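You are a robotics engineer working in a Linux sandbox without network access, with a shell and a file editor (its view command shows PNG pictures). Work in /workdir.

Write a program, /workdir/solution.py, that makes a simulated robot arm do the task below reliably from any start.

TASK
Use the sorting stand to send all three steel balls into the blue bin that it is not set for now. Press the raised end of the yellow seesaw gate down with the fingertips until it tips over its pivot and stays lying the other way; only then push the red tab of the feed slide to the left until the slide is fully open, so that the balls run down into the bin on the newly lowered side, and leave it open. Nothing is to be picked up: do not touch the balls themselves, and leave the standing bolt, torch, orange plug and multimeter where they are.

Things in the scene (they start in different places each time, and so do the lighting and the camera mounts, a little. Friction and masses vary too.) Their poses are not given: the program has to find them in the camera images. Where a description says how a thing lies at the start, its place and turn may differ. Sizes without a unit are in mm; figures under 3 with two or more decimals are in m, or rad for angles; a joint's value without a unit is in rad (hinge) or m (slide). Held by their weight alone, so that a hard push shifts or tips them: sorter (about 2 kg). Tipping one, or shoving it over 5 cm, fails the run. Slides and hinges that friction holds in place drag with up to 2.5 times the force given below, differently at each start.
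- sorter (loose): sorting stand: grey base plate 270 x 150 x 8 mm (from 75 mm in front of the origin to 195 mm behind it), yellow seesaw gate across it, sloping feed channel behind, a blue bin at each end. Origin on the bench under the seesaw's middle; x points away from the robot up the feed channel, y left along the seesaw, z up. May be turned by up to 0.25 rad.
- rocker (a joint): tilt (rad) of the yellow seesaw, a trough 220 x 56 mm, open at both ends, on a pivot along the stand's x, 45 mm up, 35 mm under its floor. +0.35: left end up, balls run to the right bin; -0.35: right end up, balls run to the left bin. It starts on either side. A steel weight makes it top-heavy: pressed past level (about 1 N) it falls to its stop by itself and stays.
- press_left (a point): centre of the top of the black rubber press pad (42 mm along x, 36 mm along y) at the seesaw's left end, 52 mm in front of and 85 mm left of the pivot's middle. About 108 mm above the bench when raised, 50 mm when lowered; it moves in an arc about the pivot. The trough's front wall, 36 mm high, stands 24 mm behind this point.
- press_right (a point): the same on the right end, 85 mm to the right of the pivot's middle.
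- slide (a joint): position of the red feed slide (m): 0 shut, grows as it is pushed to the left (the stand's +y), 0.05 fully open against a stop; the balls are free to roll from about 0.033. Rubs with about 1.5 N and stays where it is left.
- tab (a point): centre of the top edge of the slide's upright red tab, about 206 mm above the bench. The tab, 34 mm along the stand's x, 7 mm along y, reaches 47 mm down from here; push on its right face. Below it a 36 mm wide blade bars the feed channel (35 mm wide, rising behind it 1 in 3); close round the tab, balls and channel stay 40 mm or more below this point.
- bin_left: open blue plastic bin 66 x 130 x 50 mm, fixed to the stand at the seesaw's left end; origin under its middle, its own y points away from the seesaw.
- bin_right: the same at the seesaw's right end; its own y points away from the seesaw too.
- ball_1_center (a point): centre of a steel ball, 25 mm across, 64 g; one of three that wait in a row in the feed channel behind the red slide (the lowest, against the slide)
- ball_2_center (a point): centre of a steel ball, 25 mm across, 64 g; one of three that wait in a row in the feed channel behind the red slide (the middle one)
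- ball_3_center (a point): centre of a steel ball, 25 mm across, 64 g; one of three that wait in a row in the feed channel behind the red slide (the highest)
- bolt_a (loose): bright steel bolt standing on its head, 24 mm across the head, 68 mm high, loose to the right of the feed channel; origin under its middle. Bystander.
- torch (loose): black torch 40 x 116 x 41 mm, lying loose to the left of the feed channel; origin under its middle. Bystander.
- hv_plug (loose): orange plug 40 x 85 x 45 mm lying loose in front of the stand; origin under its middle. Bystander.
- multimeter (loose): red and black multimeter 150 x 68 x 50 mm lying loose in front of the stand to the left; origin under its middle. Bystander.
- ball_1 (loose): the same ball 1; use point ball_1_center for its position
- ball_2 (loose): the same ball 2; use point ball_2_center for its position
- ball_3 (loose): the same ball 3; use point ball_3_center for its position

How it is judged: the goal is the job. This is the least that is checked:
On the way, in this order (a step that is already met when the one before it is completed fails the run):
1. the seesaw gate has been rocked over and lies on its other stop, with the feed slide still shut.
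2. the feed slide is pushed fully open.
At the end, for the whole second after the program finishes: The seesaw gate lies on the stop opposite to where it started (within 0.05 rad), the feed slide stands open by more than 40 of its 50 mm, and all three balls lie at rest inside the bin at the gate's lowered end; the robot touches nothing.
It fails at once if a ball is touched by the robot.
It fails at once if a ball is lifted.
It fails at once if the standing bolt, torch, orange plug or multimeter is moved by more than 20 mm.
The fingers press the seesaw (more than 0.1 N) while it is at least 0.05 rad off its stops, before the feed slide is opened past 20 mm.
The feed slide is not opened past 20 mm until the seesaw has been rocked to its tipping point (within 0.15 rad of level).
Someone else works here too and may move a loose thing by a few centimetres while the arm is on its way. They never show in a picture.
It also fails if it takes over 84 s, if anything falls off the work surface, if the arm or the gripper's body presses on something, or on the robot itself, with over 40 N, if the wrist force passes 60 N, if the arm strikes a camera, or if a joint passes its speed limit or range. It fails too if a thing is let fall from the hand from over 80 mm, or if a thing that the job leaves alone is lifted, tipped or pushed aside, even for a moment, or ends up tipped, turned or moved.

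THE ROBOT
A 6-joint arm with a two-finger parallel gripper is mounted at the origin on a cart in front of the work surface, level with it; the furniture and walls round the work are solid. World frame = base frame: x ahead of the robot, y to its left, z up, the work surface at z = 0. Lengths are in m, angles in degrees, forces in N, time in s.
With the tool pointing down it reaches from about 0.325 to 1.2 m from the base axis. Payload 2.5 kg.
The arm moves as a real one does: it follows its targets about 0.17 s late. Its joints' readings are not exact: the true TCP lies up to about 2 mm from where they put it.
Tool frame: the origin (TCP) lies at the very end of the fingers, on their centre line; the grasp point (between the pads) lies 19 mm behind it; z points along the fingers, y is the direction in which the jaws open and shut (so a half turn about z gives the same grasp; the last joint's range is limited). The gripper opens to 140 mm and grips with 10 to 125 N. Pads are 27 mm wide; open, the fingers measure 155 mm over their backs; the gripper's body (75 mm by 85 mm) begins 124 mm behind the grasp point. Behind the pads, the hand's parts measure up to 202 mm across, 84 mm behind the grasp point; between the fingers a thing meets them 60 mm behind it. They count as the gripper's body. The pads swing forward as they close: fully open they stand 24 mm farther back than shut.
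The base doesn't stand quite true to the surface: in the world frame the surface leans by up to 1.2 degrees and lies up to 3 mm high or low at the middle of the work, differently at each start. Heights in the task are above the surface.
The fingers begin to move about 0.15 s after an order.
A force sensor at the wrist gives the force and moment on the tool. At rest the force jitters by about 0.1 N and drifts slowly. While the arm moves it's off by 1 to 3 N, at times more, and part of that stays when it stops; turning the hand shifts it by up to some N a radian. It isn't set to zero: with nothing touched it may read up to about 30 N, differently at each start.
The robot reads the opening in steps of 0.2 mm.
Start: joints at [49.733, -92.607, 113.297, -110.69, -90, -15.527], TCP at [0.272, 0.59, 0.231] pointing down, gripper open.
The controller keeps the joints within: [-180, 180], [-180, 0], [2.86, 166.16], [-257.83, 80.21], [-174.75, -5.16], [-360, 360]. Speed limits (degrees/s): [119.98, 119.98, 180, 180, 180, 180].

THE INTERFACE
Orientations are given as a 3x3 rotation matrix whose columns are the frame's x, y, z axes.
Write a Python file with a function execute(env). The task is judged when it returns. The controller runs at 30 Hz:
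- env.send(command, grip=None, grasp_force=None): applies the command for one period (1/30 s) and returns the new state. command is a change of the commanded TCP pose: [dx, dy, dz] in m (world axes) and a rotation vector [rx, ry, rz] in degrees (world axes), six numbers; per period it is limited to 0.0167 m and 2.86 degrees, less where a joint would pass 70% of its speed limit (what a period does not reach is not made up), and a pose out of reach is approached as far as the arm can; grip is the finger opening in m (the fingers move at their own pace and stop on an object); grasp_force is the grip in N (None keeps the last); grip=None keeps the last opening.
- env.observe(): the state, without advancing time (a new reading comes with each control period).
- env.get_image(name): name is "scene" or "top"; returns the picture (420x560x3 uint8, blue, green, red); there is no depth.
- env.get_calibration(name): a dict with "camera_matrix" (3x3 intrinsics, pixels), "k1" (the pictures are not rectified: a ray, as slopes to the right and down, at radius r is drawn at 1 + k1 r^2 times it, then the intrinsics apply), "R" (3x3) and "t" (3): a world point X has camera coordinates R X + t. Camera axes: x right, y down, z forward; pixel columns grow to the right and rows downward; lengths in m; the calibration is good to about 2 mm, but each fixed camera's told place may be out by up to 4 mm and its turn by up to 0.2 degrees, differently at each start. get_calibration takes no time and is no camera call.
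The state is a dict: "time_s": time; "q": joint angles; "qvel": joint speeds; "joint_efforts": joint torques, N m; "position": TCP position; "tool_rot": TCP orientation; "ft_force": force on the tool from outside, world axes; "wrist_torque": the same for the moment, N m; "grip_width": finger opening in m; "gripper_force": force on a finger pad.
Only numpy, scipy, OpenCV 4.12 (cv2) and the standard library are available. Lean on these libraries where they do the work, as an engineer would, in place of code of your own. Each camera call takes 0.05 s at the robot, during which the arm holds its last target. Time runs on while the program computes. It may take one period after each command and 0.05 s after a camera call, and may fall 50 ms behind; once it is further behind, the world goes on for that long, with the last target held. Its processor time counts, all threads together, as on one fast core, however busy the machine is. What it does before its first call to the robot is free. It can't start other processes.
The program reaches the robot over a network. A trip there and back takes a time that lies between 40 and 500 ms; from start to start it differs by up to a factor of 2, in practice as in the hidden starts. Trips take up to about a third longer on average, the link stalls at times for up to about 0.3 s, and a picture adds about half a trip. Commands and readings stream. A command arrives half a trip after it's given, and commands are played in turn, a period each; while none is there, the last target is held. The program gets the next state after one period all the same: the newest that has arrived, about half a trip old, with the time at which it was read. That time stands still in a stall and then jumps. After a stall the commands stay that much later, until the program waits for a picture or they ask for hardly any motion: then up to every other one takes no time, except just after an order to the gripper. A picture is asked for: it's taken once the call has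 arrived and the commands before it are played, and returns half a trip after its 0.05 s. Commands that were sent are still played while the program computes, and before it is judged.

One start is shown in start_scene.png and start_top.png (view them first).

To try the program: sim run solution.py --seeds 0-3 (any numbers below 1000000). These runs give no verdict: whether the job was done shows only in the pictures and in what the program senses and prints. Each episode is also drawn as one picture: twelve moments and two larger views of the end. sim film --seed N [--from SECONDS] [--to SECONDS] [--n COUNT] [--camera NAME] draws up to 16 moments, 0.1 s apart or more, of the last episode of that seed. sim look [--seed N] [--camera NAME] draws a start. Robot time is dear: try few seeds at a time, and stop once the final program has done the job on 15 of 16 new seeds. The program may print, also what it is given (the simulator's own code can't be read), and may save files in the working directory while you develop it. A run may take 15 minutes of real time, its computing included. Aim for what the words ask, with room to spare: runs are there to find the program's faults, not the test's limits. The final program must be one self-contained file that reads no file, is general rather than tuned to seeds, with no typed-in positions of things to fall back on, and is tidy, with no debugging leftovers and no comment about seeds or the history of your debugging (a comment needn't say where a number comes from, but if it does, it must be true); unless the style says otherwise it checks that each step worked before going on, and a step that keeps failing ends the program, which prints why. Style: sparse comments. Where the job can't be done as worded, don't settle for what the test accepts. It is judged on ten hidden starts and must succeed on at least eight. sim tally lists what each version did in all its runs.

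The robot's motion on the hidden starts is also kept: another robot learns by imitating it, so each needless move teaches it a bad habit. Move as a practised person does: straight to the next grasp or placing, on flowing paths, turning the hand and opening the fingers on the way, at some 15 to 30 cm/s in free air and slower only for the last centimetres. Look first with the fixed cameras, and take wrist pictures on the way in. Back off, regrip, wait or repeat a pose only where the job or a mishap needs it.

View /workdir/start_scene.png

View /workdir/start_top.png

```bash
cd /workdir; ls -la; sim --help; nproc; python3 -c "import cv2,scipy,numpy;print(cv2.__version__,scipy.__version__,numpy.__version__)"
```

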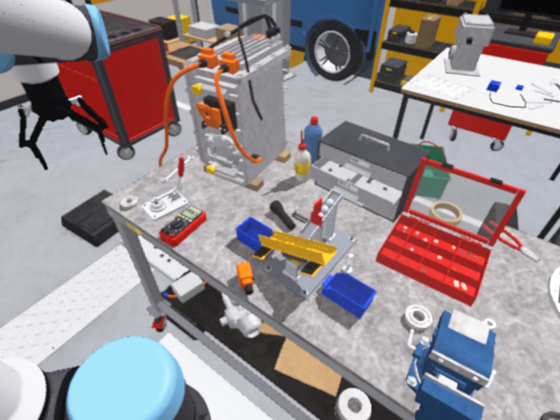

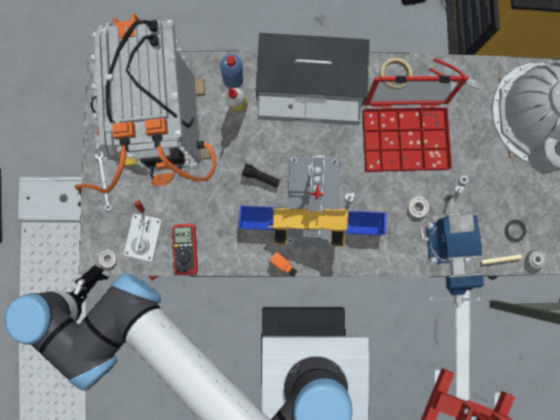

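```text
total 708
drwxr-xr-x  3 agent agent   4096 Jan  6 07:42 .
drwxr-xr-x 23 root  root    4096 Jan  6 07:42 ..
drwxr-xr-x  2 agent agent   4096 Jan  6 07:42 pics
-rw-r--r--  1 agent agent 377353 Jan  1  1970 start_scene.png
-rw-r--r--  1 agent agent 330669 Jan  1  1970 start_top.png
usage: sim [-h] {run,look,film,tally} ...

positional arguments:
  {run,look,film,tally}

options:
  -h, --help            show this help message and exit
4
4.12.0 1.16.1 2.3.5
```

```bash
cd /workdir; ls pics; sim run --help; sim look --help; sim film --help
python3 -c "
import cv2
a=cv2.imread('start_scene.png')[170:330,210:400];b=cv2.imread('start_top.png')[130:290,220:410]
cv2.imwrite('z.png',cv2.resize(cv2.hconcat([a,b]),None,fx=5,fy=5,interpolation=cv2.INTER_CUBIC))"
```

View /workdir/z.png

```text
usage: sim run [-h] [--seeds SEEDS] [--film] program

positional arguments:
  program

options:
  -h, --help     show this help message and exit
  --seeds SEEDS
  --film
usage: sim look [-h] [--seed SEED] [--camera CAMERA]

options:
  -h, --help       show this help message and exit
  --seed SEED
  --camera CAMERA
usage: sim film [-h] [--seed SEED] [--from START] [--to STOP] [--n N]
                [--camera CAMERA]

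options:
  -h, --help       show this help message and exit
  --seed SEED
  --from START
  --to STOP
  --n N
  --camera CAMERA
```

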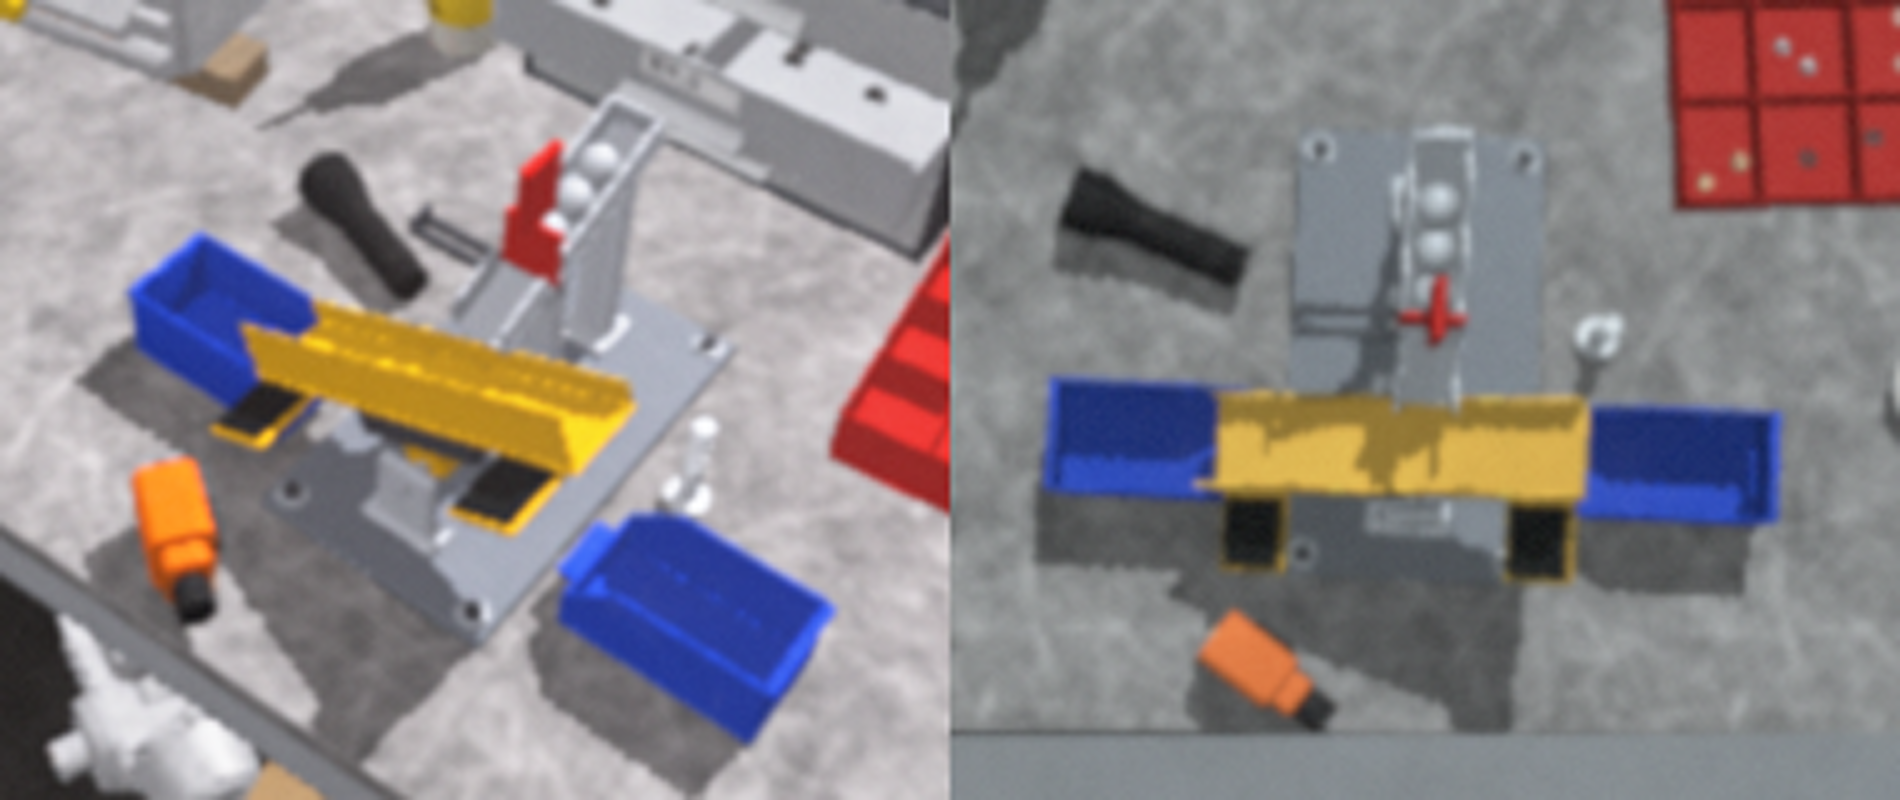

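```bash
cd /workdir; mkdir -p data; cat > cap.py <<'E'
import pickle,time,os,numpy as np
def execute(env):
    d={'s':env.observe()}
    for n in('scene','top'):
        d[n]=env.get_image(n); d[n+'_c']=env.get_calibration(n)
        print(n,d[n+'_c'],env.observe()['time_s'])
    print(d['s'])
    pickle.dump(d,open('data/c%d.pkl'%int(time.time()*1000),'wb'))
E
sim run cap.py --seeds 0-7 | cut -c1-400| head -80; ls data pics
```

```text
seed 0: ran (2.27 s)
  peaks (forces smoothed over 0.04 s; joint_speed as a share of its limit): {'wrist_N': 0.03, 'joint_speed': 0.0}
  printed:
    scene {'camera_matrix': array([[348.14467528,   0.        , 276.10420139],
           [  0.        , 348.14467528, 206.70533999],
           [  0.        ,   0.        ,   1.        ]]), 'k1': 0.005999064251685133, 'R': array([[ 0.58184872, -0.81263318, -0.03285395],
           [-0.57630858, -0.38346245, -0.72168204],
           [ 0.57386451,  0.43884378, -0.69144461]]), 't': array([-0.21644185,  0.43031252,  0.69571019])} 0.325
    top {'camera_matrix': array([[541.30541512,   0.        , 277.26001996],
           [  0.        , 541.30541512, 204.81776087],
           [  0.        ,   0.        ,   1.        ]]), 'k1': -0.147337412151163, 'R': array([[ 0.00408735, -0.99994816, -0.00932556],
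           [-0.99532923, -0.00316863, -0.09648665],
           [ 0.0964521 ,  0.00967637, -0.99529059]]), 't': array([0.12229893, 0.54766389, 1.57022285])} 0.8333
    {'time_s': 0.0, 'q': array([  49.73154606,  -92.60781885,  113.29895391, -110.68927037,
            -90.00025563,  -15.53025987]), 'qvel': array([ 0.03840954, -0.03748902, -0.1253096 , -0.02009104, -0.0910486 ,
            0.00783623]), 'joint_efforts': array([-2.36926363e-02, -4.07431618e+01, -4.45642820e+01, -4.26348569e+00,
           -3.18927259e-02,  8.41801017e-03]), 'position': array([0.27203502, 0.59032422, 0.23119376]), 'tool_rot': array([[ 4.18472603e-01,  9.08229420e-01, -1.76318513e-05],
           [ 9.08229420e-01, -4.18472604e-01, -2.77164003e-05],
           [-3.25512969e-05, -4.41521187e-06, -9.99999999e-01]]), 'ft_force': array([  3.8981582 ,   7.57618475, -12.69546265]), 'wrist_torque': array([ 0.17977609, -0.22526386, -0.07840082]), 'gripper_force': 0.0, 'grip_width': 0.13991900000000002}
seed 1: ran (2.15 s)
  peaks (forces smoothed over 0.04 s; joint_speed as a share of its limit): {'wrist_N': 0.03, 'joint_speed': 0.0}
  printed:
    scene {'camera_matrix': array([[348.14467528,   0.        , 276.10420139],
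           [  0.        , 348.14467528, 206.70533999],
           [  0.        ,   0.        ,   1.        ]]), 'k1': 0.005999064251685133, 'R': array([[ 0.59072957, -0.80677883, -0.01210345],
           [-0.5686652 , -0.40564552, -0.71559179],
           [ 0.5724146 ,  0.42960404, -0.69841384]]), 't': array([-0.22499162,  0.45695787,  0.68109844])} 0.2833
    top {'camera_matrix': array([[541.30541512,   0.        , 277.26001996],
           [  0.        , 541.30541512, 204.81776087],
           [  0.        ,   0.        ,   1.        ]]), 'k1': -0.147337412151163, 'R': array([[-0.01924043, -0.99979196,  0.00677114],
           [-0.99811424,  0.01881242, -0.05842995],
           [ 0.05829041, -0.00788259, -0.99826855]]), 't': array([0.11431664, 0.51278483, 1.58646997])} 0.7333
    {'time_s': 0.0, 'q': array([  49.73298798,  -92.60649876,  113.29693646, -110.690701  ,
            -89.99985197,  -15.52644474]), 'qvel': array([-0.01086018,  0.0168234 , -0.07991577, -0.00792148,  0.0993709 ,
            0.08594089]), 'joint_efforts': array([-8.69258802e-01, -3.91819060e+01, -4.48980737e+01, -4.30662095e+00,
           -1.93360206e-02,  1.97002059e-02]), 'position': array([0.27203759, 0.59035556, 0.23120536]), 'tool_rot': array([[ 4.18510222e-01,  9.08212086e-01,  9.98796896e-07],
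           [ 9.08212086e-01, -4.18510222e-01,  5.17636138e-06],
           [ 5.11924068e-06, -1.25924074e-06, -1.00000000e+00]]), 'ft_force': array([ 1.15140565, -7.16276084, -3.27208227]), 'wrist_torque': array([-0.06964666,  0.03558463, -0.09076415]), 'gripper_force': 0.0, 'grip_width': 0.13991900000000002}
seed 2: ran (2.58 s)
  peaks (forces smoothed over 0.04 s; joint_speed as a share of its limit): {'wrist_N': 0.04, 'joint_speed': 0.0}
  printed:
    scene {'camera_matrix': array([[348.14467528,   0.        , 276.10420139],
           [  0.        , 348.14467528, 206.70533999],
           [  0.        ,   0.        ,   1.        ]]), 'k1': 0.005999064251685133, 'R': array([[ 0.59383733, -0.8045576 , -0.00665514],
           [-0.55780192, -0.4057198 , -0.72405004],
           [ 0.57983984,  0.4336802 , -0.68971534]]), 't': array([-0.23324219,  0.42282291,  0.70150586])} 0.4417
    top {'camera_matrix': array([[541.30541512,   0.        , 277.26001996],
           [  0.        , 541.30541512, 204.81776087],
           [  0.        ,   0.        ,   1.        ]]), 'k1': -0.147337412151163, 'R': array([[-0.0289931 , -0.9994008 , -0.01890592],
           [-0.99487618,  0.03068418, -0.09633206],
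           [ 0.09685445,  0.01601608, -0.99516968]]), 't': array([0.12781842, 0.52668678, 1.59098176])} 1.0833
    {'time_s': 0.0, 'q': array([  49.73492508,  -92.60644763,  113.29785116, -110.68939198,
            -90.00142841,  -15.52528639]), 'qvel': array([-0.02717251, -0.03561203,  0.09648874,  0.0044568 ,  0.11982591,
           -0.07609504]), 'joint_efforts': array([ 1.82620819e-01, -4.11555474e+01, -4.44825365e+01, -4.25295881e+00,
           -2.69393758e-02, -1.52155039e-02]), 'position': array([0.2720141 , 0.59034525, 0.23119162]), 'tool_rot': array([[ 4.18497878e-01,  9.08217775e-01, -3.66773373e-06],
           [ 9.08217774e-01, -4.18497878e-01, -4.29027076e-05],
           [-4.04999404e-05,  1.46235911e-05, -9.99999999e-01]]), 'ft_force': array([ -0.2907049 ,  -2.77865447, -10.87897864]), 'wrist_torque': array([ 0.10718603,  0.14193282, -0.03796897]), 'gripper_force': 0.0, 'grip_width': 0.13991900000000002}
seed 3: ran (2.38 s)
  peaks (forces smoothed over 0.04 s; joint_speed as a share of its limit): {'wrist_N': 0.02, 'joint_speed': 0.0}
  printed:
    scene {'camera_matrix': array([[348.14467528,   0.        , 276.10420139],
           [  0.        , 348.14467528, 206.70533999],
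           [  0.        ,   0.        ,   1.        ]]), 'k1': 0.005999064251685133, 'R': array([[ 0.62642158, -0.77899813,  0.0275303 ],
           [-0.51483849, -0.44000306, -0.73575719],
           [ 0.58526688,  0.44672052, -0.67668563]]), 't': array([-0.23457643,  0.42579814,  0.68789984])} 0.375
    top {'camera_matrix': array([[541.30541512,   0.        , 277.26001996],
           [  0.        , 541.30541512, 204.81776087],
           [  0.        ,   0.        ,   1.        ]]), 'k1': -0.147337412151163, 'R': array([[-0.01242492, -0.99987308, -0.0099727 ],
           [-0.99476997,  0.01337149, -0.10126161],
           [ 0.10138211,  0.00866237, -0.99480985]]), 't': array([0.11960159, 0.52407902, 1.58167967])} 0.9167
    {'time_s': 0.0, 'q': array([  49.73353161,  -92.60671103,  113.29642265, -110.68955894,
            -89.99792016,  -15.52719972]), 'qvel': array([-0.03777508,  0.05428428,  0.05916437, -0.00692344,  0.06769078,
           -0.06459301]), 'joint_efforts': array([ 1.02144816e+00, -4.15279014e+01, -4.44070766e+01, -4.21864854e+00,
            2.46237059e-02, -2.90272769e-03]), 'position': array([0.27202121, 0.59036422, 0.23121116]), 'tool_rot': array([[ 4.18489638e-01,  9.08221571e-01, -2.94209896e-05],
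           [ 9.08221572e-01, -4.18489637e-01,  2.14290201e-05],
           [ 7.14991901e-06, -3.56886002e-05, -9.99999999e-01]]), 'ft_force': array([ 3.55780903, -0.04680275,  0.26878027]), 'wrist_torque': array([-0.00501011, -0.0458701 , -0.01885756]), 'gripper_force': 0.0, 'grip_width': 0.13991900000000002}
seed 4: ran (2.11 s)
  peaks (forces smoothed over 0.04 s; joint_speed as a share of its limit): {'wrist_N': 0.03, 'joint_speed': 0.0}
  printed:
    scene {'camera_matrix': array([[348.14467528,   0.        , 276.10420139],
data:
c1799221538135.pkl
c1799221538220.pkl
c1799221538290.pkl
c1799221538414.pkl
c1799221544088.pkl
c1799221544175.pkl
c1799221544419.pkl
c1799221544728.pkl

pics:
```

```bash
cd /workdir; cat > mont.py <<'E'
import pickle,glob,cv2,numpy as np
D=[pickle.load(open(f,'rb')) for f in sorted(glob.glob('data/c*'))]
for n,(r,c) in {'scene':((140,350),(180,430)),'top':((110,320),(190,440))}.items():
    t=[d[n][r[0]:r[1],c[0]:c[1]] for d in D]
    cv2.imwrite('m_%s.png'%n,cv2.resize(cv2.vconcat([cv2.hconcat(t[:4]),cv2.hconcat(t[4:8])]),None,fx=2,fy=2,interpolation=cv2.INTER_CUBIC))
for d in D:
    print([np.round(-d[n+'_c']['R'].T@d[n+'_c']['t'],3) for n in('scene','top')])
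E
python3 mont.py; ls -R . | head -40
```

View /workdir/m_scene.png

View /workdir/m_top.png

```text
[array([-0.025, -0.316,  0.784]), array([0.393, 0.109, 1.617])]
[array([ 0.003, -0.289,  0.8  ]), array([0.422, 0.117, 1.613])]
[array([-0.036, -0.303,  0.785]), array([0.362, 0.099, 1.628])]
[array([-0.032, -0.32 ,  0.788]), array([0.374, 0.086, 1.636])]
[array([-0.004, -0.284,  0.821]), array([0.416, 0.12 , 1.613])]
[array([ 0.003, -0.284,  0.821]), array([0.402, 0.09 , 1.642])]
[array([-0.019, -0.295,  0.781]), array([0.371, 0.086, 1.637])]
[array([-0.046, -0.315,  0.774]), array([0.382, 0.099, 1.607])]
.:
cap.py
data
m_scene.png
m_top.png
mont.py
pics
start_scene.png
start_top.png
z.png

./data:
c1799221538135.pkl
c1799221538220.pkl
c1799221538290.pkl
c1799221538414.pkl
c1799221544088.pkl
c1799221544175.pkl
c1799221544419.pkl
c1799221544728.pkl

./pics:
```

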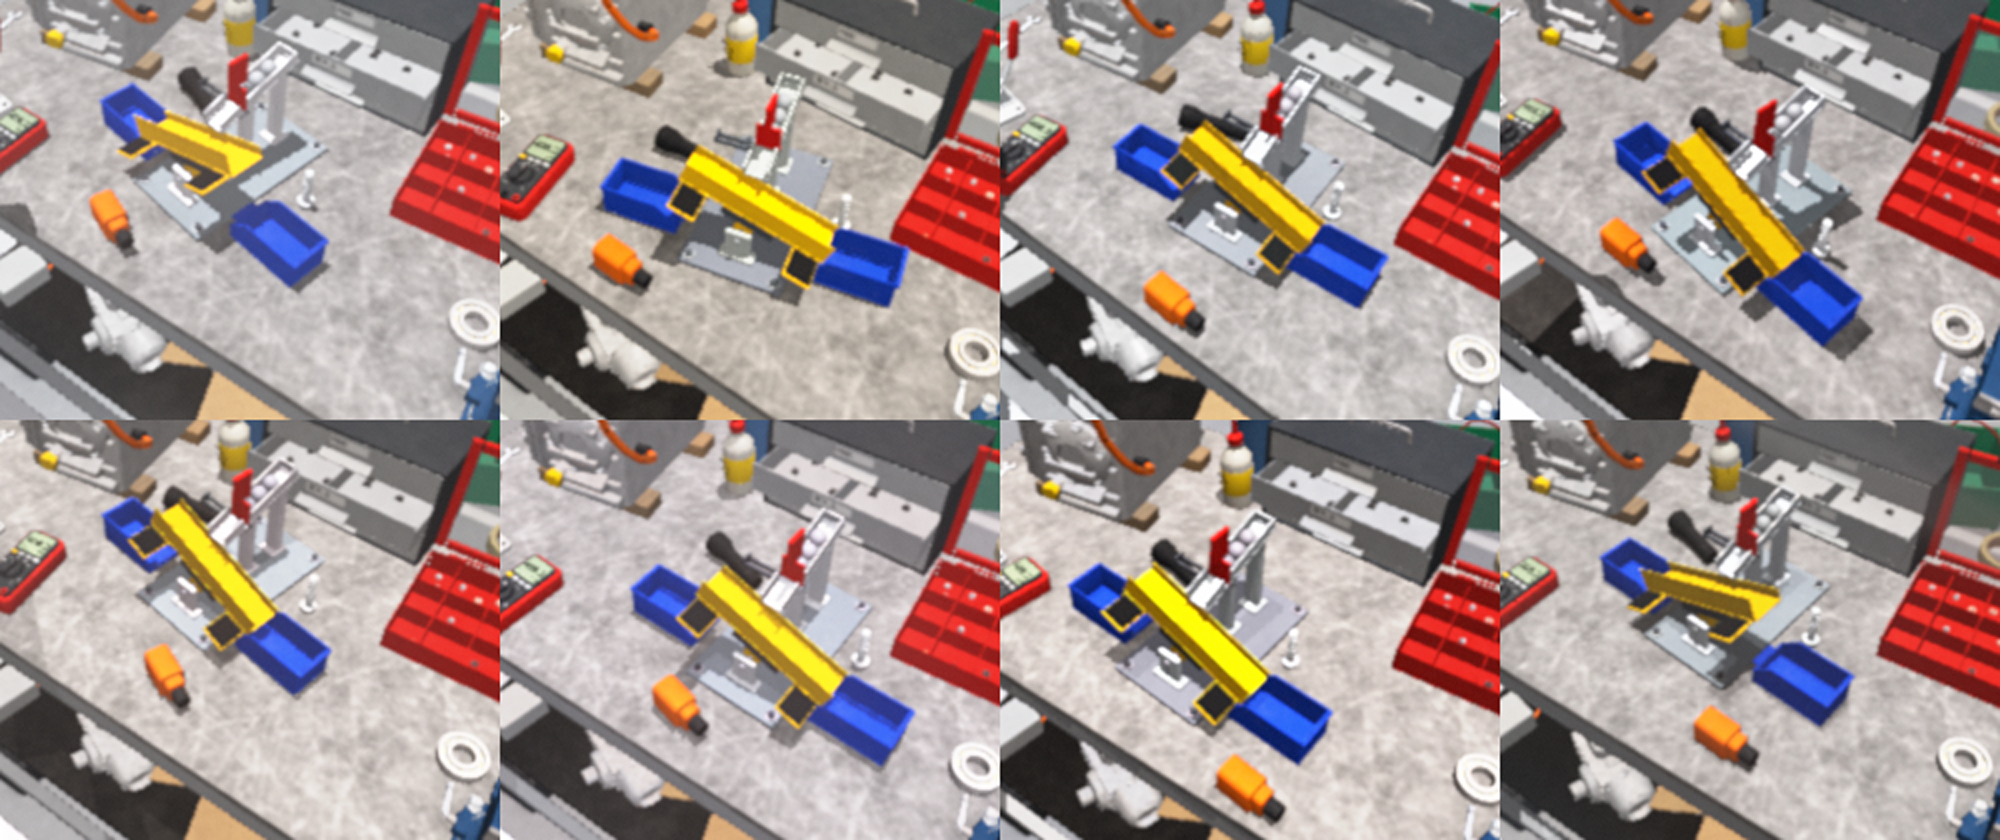

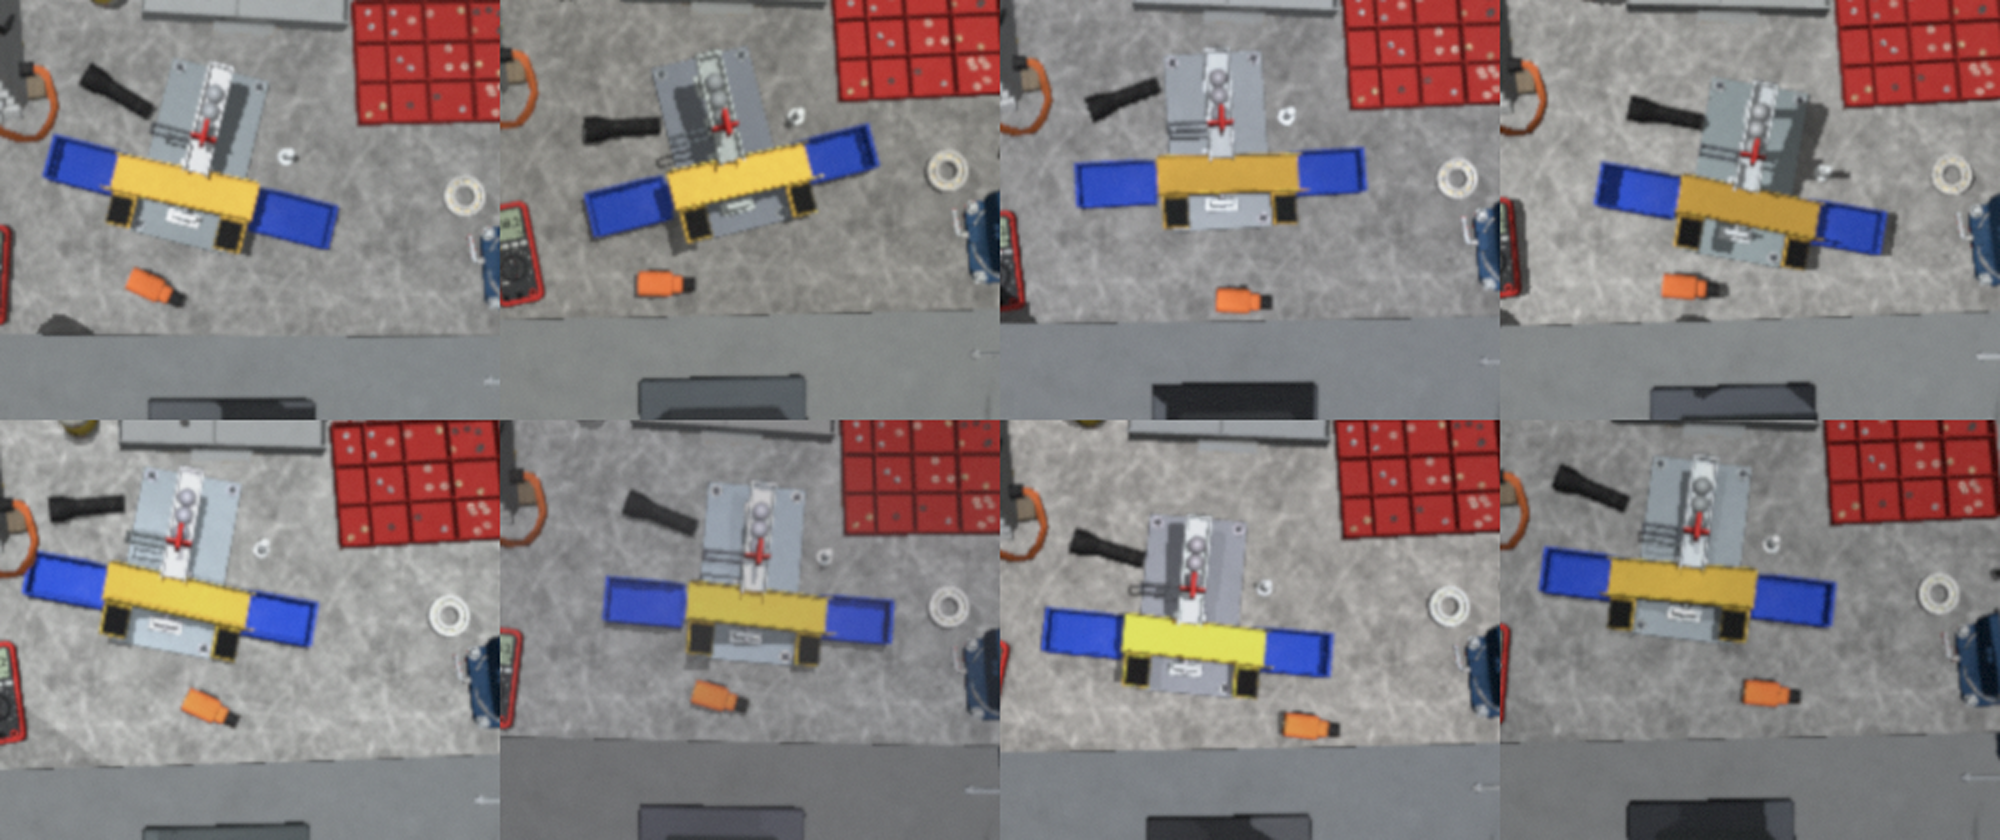

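```bash
cd /workdir; sim look --seed 1; sim look --seed 1 --camera foo; ls -la pics; cat > tri.py <<'E'
import pickle,glob,cv2,numpy as np
D=[pickle.load(open(f,'rb')) for f in sorted(glob.glob('data/c*'))]
t=[D[i]['scene'][160:305,220:395] for i in (0,1,3,7)]
cv2.imwrite('z.png',cv2.resize(cv2.vconcat([cv2.hconcat(t[:2]),cv2.hconcat(t[2:])]),None,fx=5.5,fy=5.5,interpolation=cv2.INTER_LANCZOS4))
E
python3 tri.py
```

View /workdir/z.png

```text
picture: /workdir/pics/look_1.png
total 384
drwxr-xr-x 2 agent agent   4096 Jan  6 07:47 .
drwxr-xr-x 4 agent agent   4096 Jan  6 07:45 ..
-rw-r--r-- 1 agent agent 383696 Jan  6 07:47 look_1.png
refused: cameras: scene, top
```

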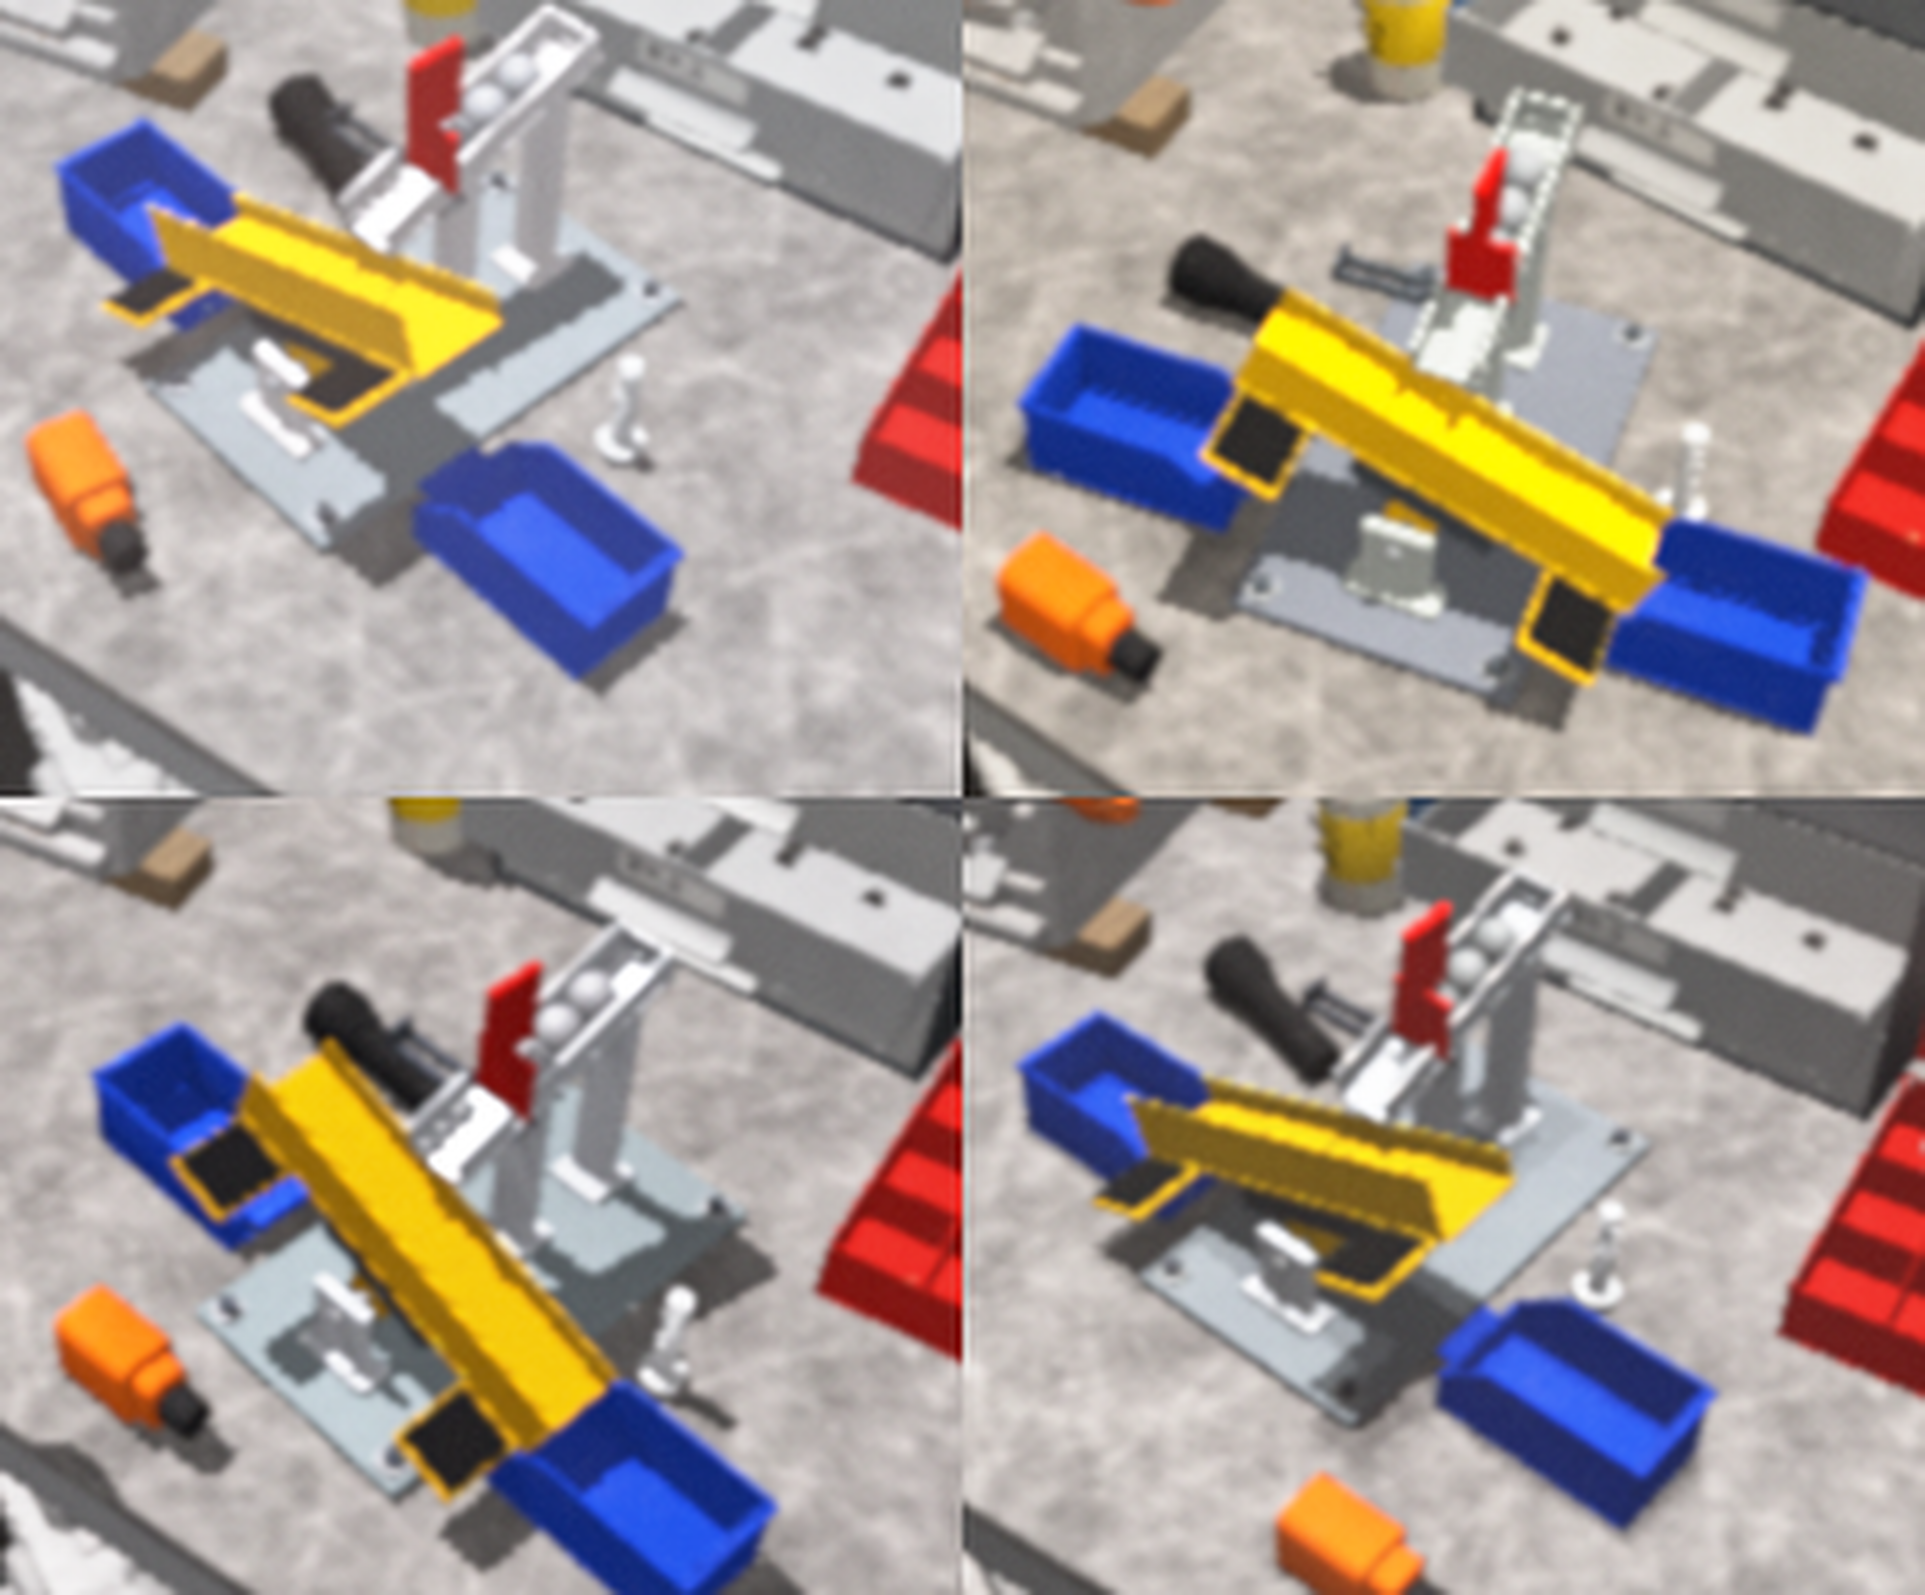

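```bash
cd /workdir; cat > calib.py <<'E'
import pickle,glob,cv2,numpy as np,itertools
from scipy.optimize import least_squares
from scipy.spatial.transform import Rotation as Ro
D=[pickle.load(open(f,'rb')) for f in sorted(glob.glob('data/c*'))]
def masks(img):
    h,s,v=cv2.split(cv2.cvtColor(img,cv2.COLOR_BGR2HSV))
    c=(img.max(2)-img.min(2))
    out={}
    for n,hm in (('blue',(h>=106)&(h<=124)),('yellow',(h>=17)&(h<=35)),('red',(h<=6)|(h>=172))):
        cc=c*hm
        out[n]=((cc>35)&(cc>0.4*cv2.dilate(cc,np.ones((3,3))))&(s>70))
    return out
def edges(m):
    r,c=np.nonzero(m[:,1:]!=m[:,:-1]);r2,c2=np.nonzero(m[1:]!=m[:-1])
    return np.r_[np.c_[c+.5,r],np.c_[c2,r2+.5]]
def box(x,y,z): return np.array(list(itertools.product(x,y,z)),float)
S0=dict(bw=30,bt=33,y0=100,y1=228,y1t=230,yk=125,zl=28,bz=50,bx=0,fx=-28,rx=28,ty=110,zf=32,zw=71,zb=60,px=-76,p0=64,p1=106,pz=33,tx=80,tz=206,bl=128,bh=159,blx=80,bleed=0,tilt=350)
def model(S,sg):
    P=[]
    for s in(1,-1):
        b=np.r_[box((-S['bw'],S['bw']),(S['y0'],S['y1']),(0,)),box((-S['bt'],S['bt']),(S['yk'],S['y1t']),(S['bz'],)),box((-S['bt'],S['bt']),(S['y0'],),(S['zl'],))]*[1,s,1]+[S['bx'],0,0]
        P.append(('blue',b))
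    R=Ro.from_rotvec([sg*S['tilt']/1e3,0,0]).as_matrix()
    T=(-S['ty'],S['ty'])
    for b in(box((S['fx'],S['rx']),T,(S['zf'],35)),box((S['fx'],S['fx']+3),T,(S['zf'],S['zw'])),box((S['rx']-3,S['rx']),T,(S['zf'],S['zb'])),
             box((S['px'],-28),(S['p0'],S['p1']),(S['pz']-2,S['pz']+1)),box((S['px'],-28),(-S['p0'],-S['p1']),(S['pz']-2,S['pz']+1))):
        P.append(('yellow',b@R.T+[0,0,45]))
    P.append(('red',box((S['tx']-17,S['tx']+17),(-3.5,3.5),(S['tz']-47,S['tz']))))
    P.append(('red',box((S['blx']-2,S['blx']+2),(-18,18),(S['bl'],S['bh']))))
    return [(c,p/1e3) for c,p in P]
def proj(c,X):
    Y=X@c['R'].T+c['t'];u=Y[:,:2]/Y[:,2:];u=u*(1+c['k1']*(u**2).sum(1,keepdims=True));K=c['camera_matrix']
    return u*K[0,0]+K[:2,2]
def hulls(S,p,sg,c,k):
    R=Ro.from_euler('xyz',[p[4],p[5],p[3]]).as_matrix();o=[]
    for col,v in model(S,sg):
        u=proj(c,v@R.T+p[:3])+p[6+2*k:8+2*k]
        o.append((col,u[cv2.convexHull(u.astype('f4'),returnPoints=False)[:,0]]))
    return o
def sd(H,col,pts):
    r=[]
    for c,h in H:
        if c!=col: continue
        e=np.roll(h,-1,0)-h;n=np.c_[e[:,1],-e[:,0]];n/=np.linalg.norm(n,axis=1)[:,None]+1e-9
        r.append((pts@n.T-(n*h).sum(1)).max(1))
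    return np.min(r,0)
def back(c,uv,z):
    u=cv2.undistortPoints(np.array(uv,float).reshape(-1,1,2),c['camera_matrix'],np.array([c['k1'],0,0,0]))[:,0]
    d=np.c_[u,np.ones(len(u))]@c['R'];o=-c['R'].T@c['t'];return o+d*((z-o[2])/d[:,2:])
N=('scene','top')
def res(S,p,sg,d,E):
    o=[]
    for k,n in enumerate(N):
        H=hulls(S,p,sg,d[n+'_c'],k)
        for col in E[n]: o.append(sd(H,col,E[n][col])-S['bleed']/10)
    r=np.concatenate(o); r=np.sign(r)*np.sqrt(np.log1p((r/.7)**2))*.7
    return np.r_[r,p[6:8]/1.1,p[8:10]/1.3,p[2]/.003,p[4:6]/.012]
if __name__=='__main__':
    Ps=[];SG=[];Es=[]
    for d in D:
        M={n:masks(d[n]) for n in N}
        m=M['top']['yellow'].astype('u1');m[:100]=0
        _,l,st,ce=cv2.connectedComponentsWithStats(m);i=1+st[1:,4].argmax()
        X=back(d['top_c'],np.argwhere(l==i)[:,::-1],.09);c=X.mean(0);v=np.linalg.svd(X-c,full_matrices=False)[2][0];v*=np.sign(v[1]);yaw=np.arctan2(-v[0],v[1])
        best=[]
        for sg in(1,-1):
            p=np.r_[c[0],c[1]+sg*.015,0,yaw,np.zeros(6)]
            for g in(12,4):
                E={}
                for k,n in enumerate(N):
                    H=hulls(S0,p,sg,d[n+'_c'],k);E[n]={}
                    for col in M[n]:
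                        e=edges(M[n][col]);E[n][col]=e[sd(H,col,e)<g]
                r=least_squares(lambda p:res(S0,p,sg,d,E),p,x_scale=[.003]*3+[.01]*3+[1]*4);p=r.x
            best.append((-(abs(r.fun)<.6).sum(),sg,p,E))
        print([b[0] for b in best]);b=min(best,key=lambda b:b[0]);SG.append(b[1]);Ps.append(b[2]);Es.append(b[3])
    keys=list(S0);S=dict(S0)
    s0=np.array([S0[k] for k in keys],float)
    from scipy.linalg import block_diag
    def f(x):
        S=dict(zip(keys,x[:len(keys)]));P=x[len(keys):].reshape(-1,10)
        return np.concatenate([res(S,p,sg,d,E) for p,sg,d,E in zip(P,SG,D,Es)]+[(x[:len(keys)]-s0)/10])
    r=least_squares(f,np.r_[s0,np.ravel(Ps)],x_scale=[3]*len(keys)+([.003]*3+[.01]*3+[1]*4)*8,max_nfev=40)
    S=dict(zip(keys,r.x));Ps=r.x[len(keys):].reshape(-1,10)
    print({k:round(float(v),1) for k,v in S.items()});np.set_printoptions(suppress=True,precision=4,linewidth=150);print(Ps,SG)
    T=[]
    for i in(0,1,3,6):
        row=[]
        for k,n in enumerate(N):
            H=hulls(S,Ps[i],SG[i],D[i][n+'_c'],k);o=(np.concatenate([h for _,h in H]).mean(0)-[90,65]).astype(int)
            im=cv2.resize(D[i][n][o[1]:o[1]+125,o[0]:o[0]+180],None,fx=5,fy=5,interpolation=cv2.INTER_CUBIC)
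            for c,h in H: cv2.polylines(im,[((h-o+.5)*5).astype('i4')],True,(0,255,0))
            for e in Es[i][n].values():
                for q in e: cv2.circle(im,tuple(((q-o+.5)*5).astype(int).tolist()),1,(255,0,255),-1)
            row.append(im)
        T.append(cv2.hconcat(row))
    cv2.imwrite('z.png',cv2.vconcat(T[:3]))
E
time python3 calib.py
```

View /workdir/z.png

```text
[np.int64(-597), np.int64(-741)]
[np.int64(-864), np.int64(-585)]
[np.int64(-753), np.int64(-548)]
[np.int64(-824), np.int64(-533)]
[np.int64(-767), np.int64(-550)]
[np.int64(-725), np.int64(-489)]
[np.int64(-833), np.int64(-568)]
[np.int64(-513), np.int64(-692)]
{'bw': 33.7, 'bt': 32.8, 'y0': 99.1, 'y1': 211.7, 'y1t': 216.0, 'yk': 123.6, 'zl': -2.3, 'bz': 50.8, 'bx': 5.0, 'fx': -24.4, 'rx': 32.1, 'ty': 110.3, 'zf': 28.9, 'zw': 71.2, 'zb': 53.7, 'px': -70.5, 'p0': 65.0, 'p1': 104.9, 'pz': 31.1, 'tx': 70.3, 'tz': 207.8, 'bl': 123.4, 'bh': 162.9, 'blx': 70.8, 'bleed': -3.6, 'tilt': 356.1}
[[ 0.5353  0.103   0.0041 -0.246   0.011   0.008  -0.037  -0.0978 -0.166  -1.6231]
 [ 0.5262  0.0196  0.0001  0.2232  0.0032  0.0232  1.291   0.8295 -0.3311  1.4497]
 [ 0.5401  0.0501 -0.0031  0.0413 -0.0009 -0.0128  0.0555 -0.1217  1.7029  0.0514]
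 [ 0.4905  0.0208 -0.0027 -0.2057  0.0114  0.0041 -0.0094  0.1687  1.3162 -1.723 ]
 [ 0.5674  0.1089  0.0015 -0.2119 -0.0091  0.0126 -0.0922 -0.6526  0.0589  0.3563]
 [ 0.5234 -0.0029  0.0017 -0.0612  0.0005  0.0176 -0.0247 -0.7002  1.0253 -0.1836]
 [ 0.4876  0.0938 -0.0017 -0.1101  0.0113  0.0028  0.2801  0.132   0.569   0.9428]
 [ 0.5516  0.0726 -0.0011 -0.1389  0.019  -0.0072  0.3289  0.9183  1.2021 -0.4947]] [-1, 1, 1, 1, 1, 1, 1, -1]

real	1m0.411s
user	1m53.999s
sys	0m0.246s
```

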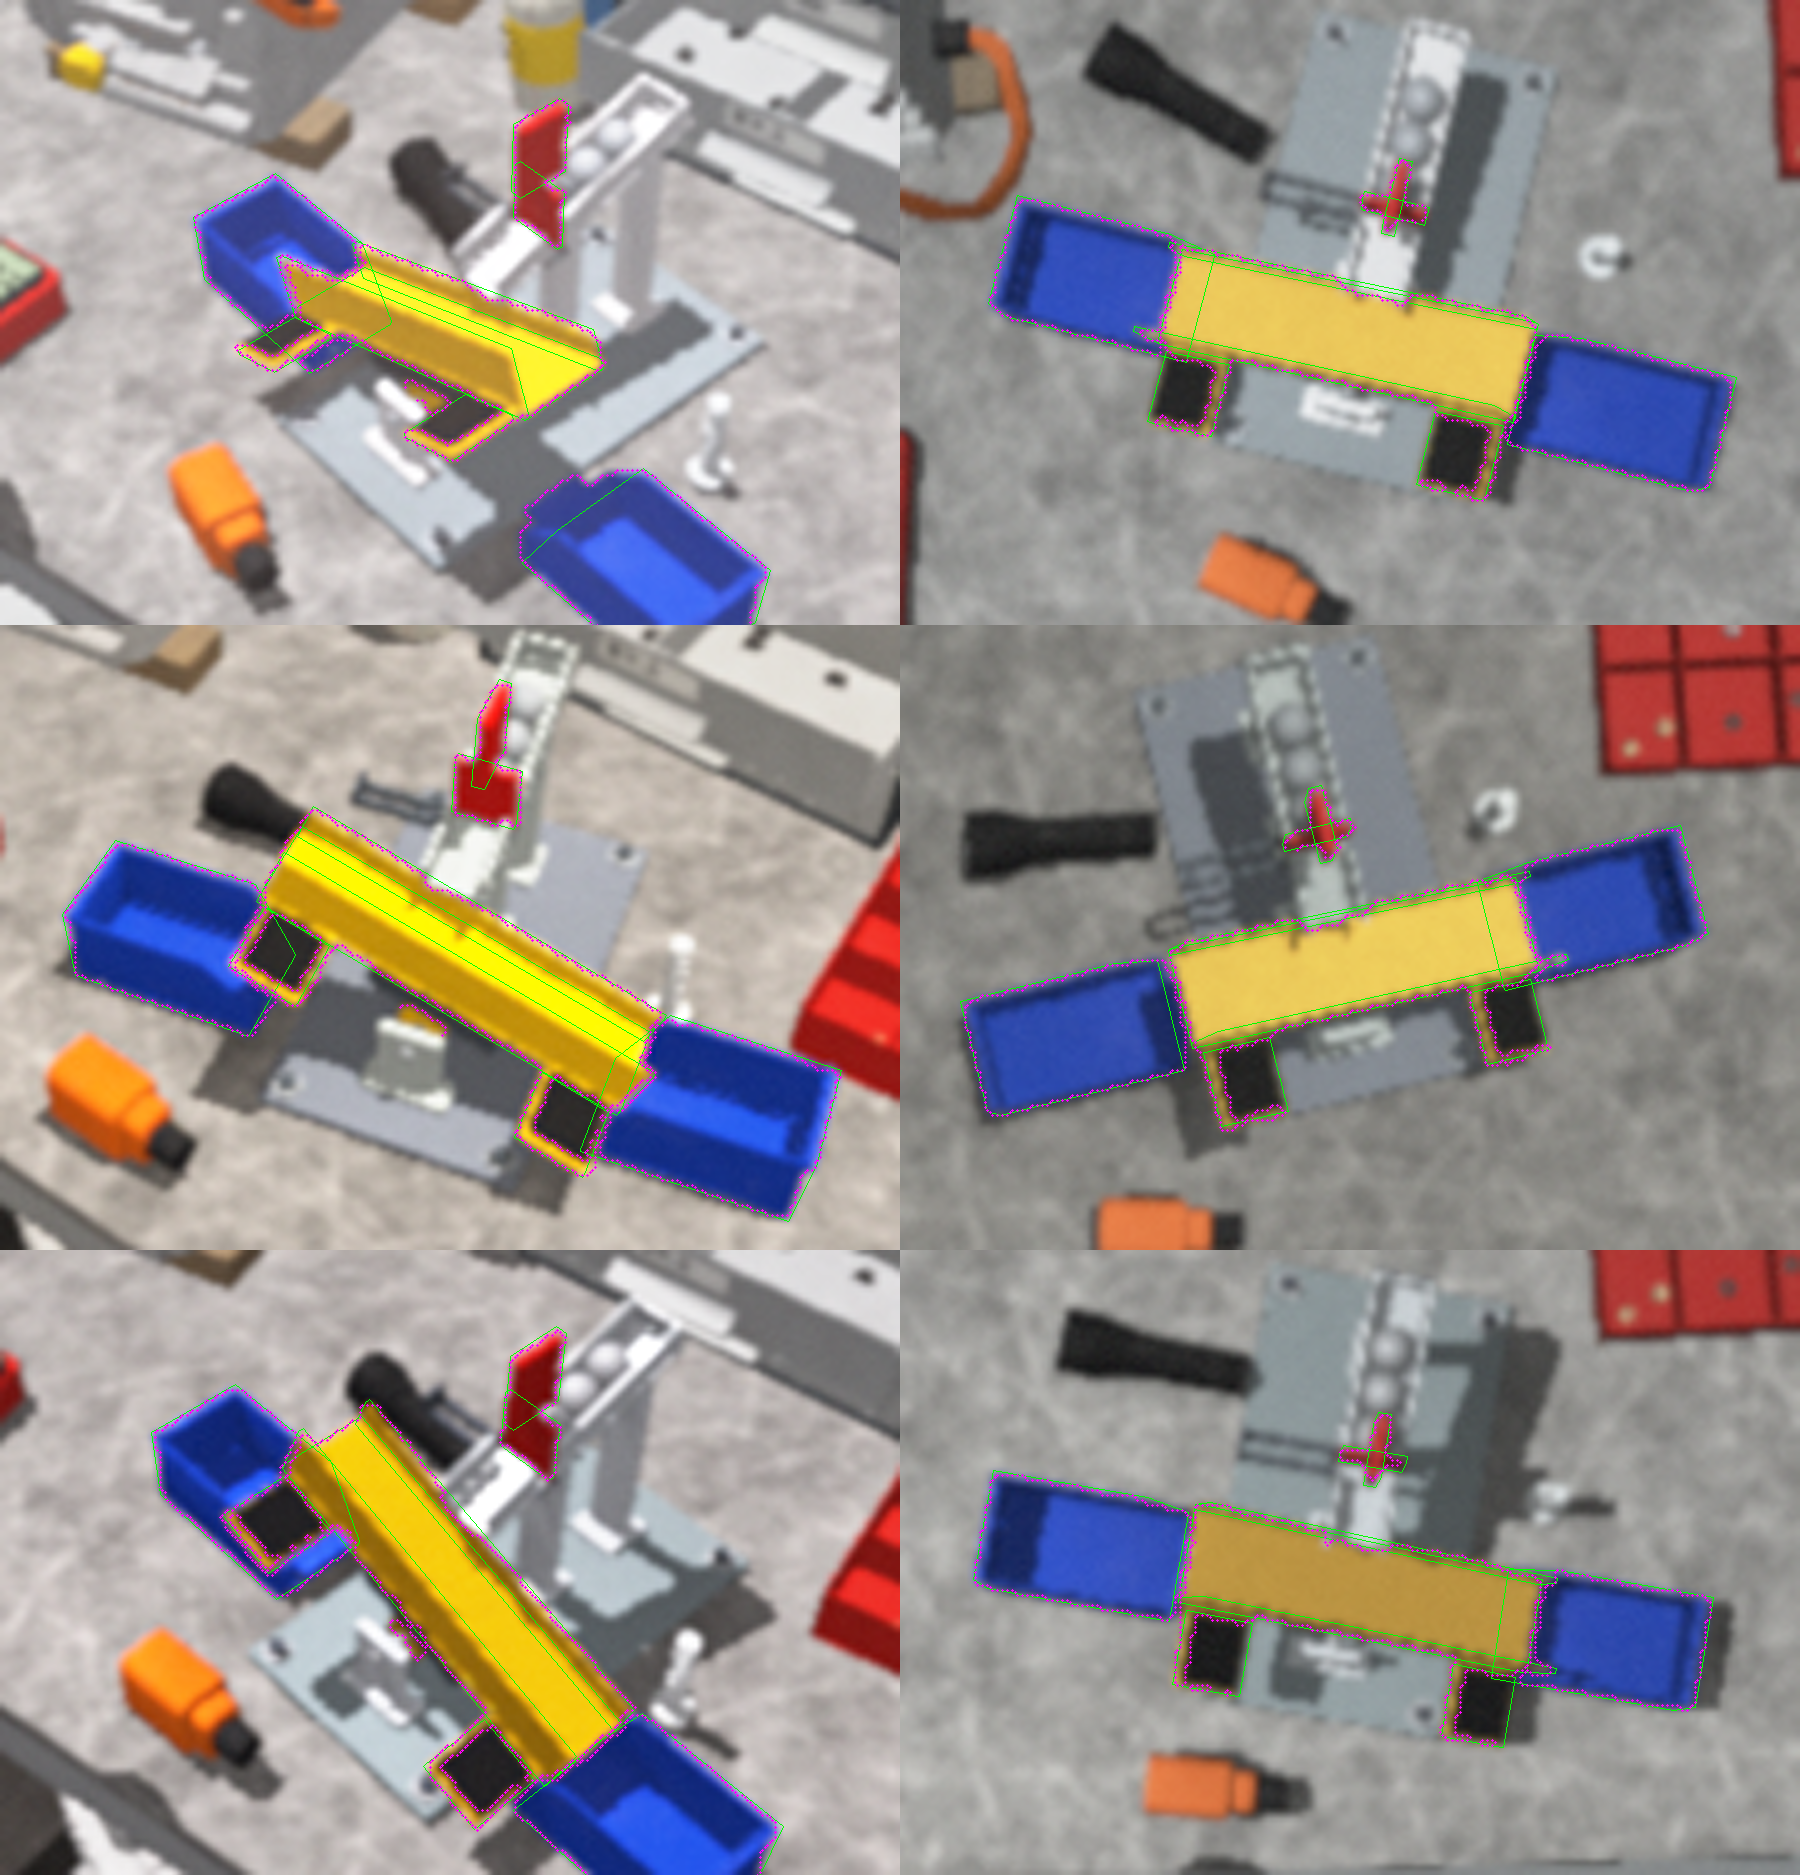

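```bash
cd /workdir; python3 - <<'E'
s=open('calib.py').read()
s=s.replace("y0=100,y1=228,y1t=230,yk=125,zl=28","y0=99,y1=212,y1t=216,yk=124,zl=26,yl=87").replace("tx=80","tx=66").replace("blx=80","blx=66").replace("zb=60","zb=54")
s=s.replace("(S['y0'],),(S['zl'],))","(S['yl'],),(S['zl'],))")
s=s.replace("[(x[:len(keys)]-s0)/10]","[(x[:len(keys)]-s0)/np.array([.01 if k in('bx','fx','rx','ty','tz','tilt','bz','zw') else 10 for k in keys])]")
s=s.replace("    r=least_squares(f,","    print('go');r=least_squares(f,")
open('calib.py','w').write(s)
E
OMP_NUM_THREADS=1 python3 calib.py
```

```text
[np.int64(-682), np.int64(-1088)]
[np.int64(-1138), np.int64(-664)]
[np.int64(-1045), np.int64(-690)]
[np.int64(-1067), np.int64(-641)]
[np.int64(-1010), np.int64(-647)]
[np.int64(-1024), np.int64(-679)]
[np.int64(-1084), np.int64(-654)]
[np.int64(-633), np.int64(-991)]
go
{'bw': 32.7, 'bt': 34.3, 'y0': 97.8, 'y1': 211.2, 'y1t': 215.8, 'yk': 129.2, 'zl': 21.5, 'yl': 96.1, 'bz': 50.0, 'bx': 0.0, 'fx': -28.0, 'rx': 28.0, 'ty': 110.0, 'zf': 28.7, 'zw': 71.0, 'zb': 53.8, 'px': -73.4, 'p0': 66.0, 'p1': 104.3, 'pz': 28.9, 'tx': 67.0, 'tz': 206.0, 'bl': 122.4, 'bh': 162.2, 'blx': 67.3, 'bleed': -3.9, 'tilt': 350.0}
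[[ 0.5373  0.1018  0.0057 -0.2466  0.0084  0.0093  0.0998 -0.2231 -0.1763 -2.0874]
 [ 0.5287  0.0198  0.0018  0.2232  0.0038  0.0229  1.2763  0.7686 -0.5473  1.106 ]
 [ 0.5428  0.0491 -0.0012  0.0422  0.0005 -0.017  -0.0824 -0.1834  1.2236 -0.2648]
 [ 0.4923  0.0187 -0.     -0.2057  0.0117 -0.0001  0.0046  0.0949  0.7734 -2.3111]
 [ 0.5692  0.1069  0.0034 -0.2121 -0.0097  0.0088  0.0504 -0.7739 -0.3671 -0.2271]
 [ 0.5261 -0.004   0.0035 -0.0613  0.0007  0.0151 -0.1081 -0.8247  0.6989 -0.4652]
 [ 0.4899  0.0923  0.0002 -0.1101  0.0108  0.0001  0.3655  0.0142  0.2054  0.4636]
 [ 0.553   0.0714  0.001  -0.1401  0.0161 -0.0069  0.5095  0.7493  1.009  -1.1444]] [-1, 1, 1, 1, 1, 1, 1, -1]
```

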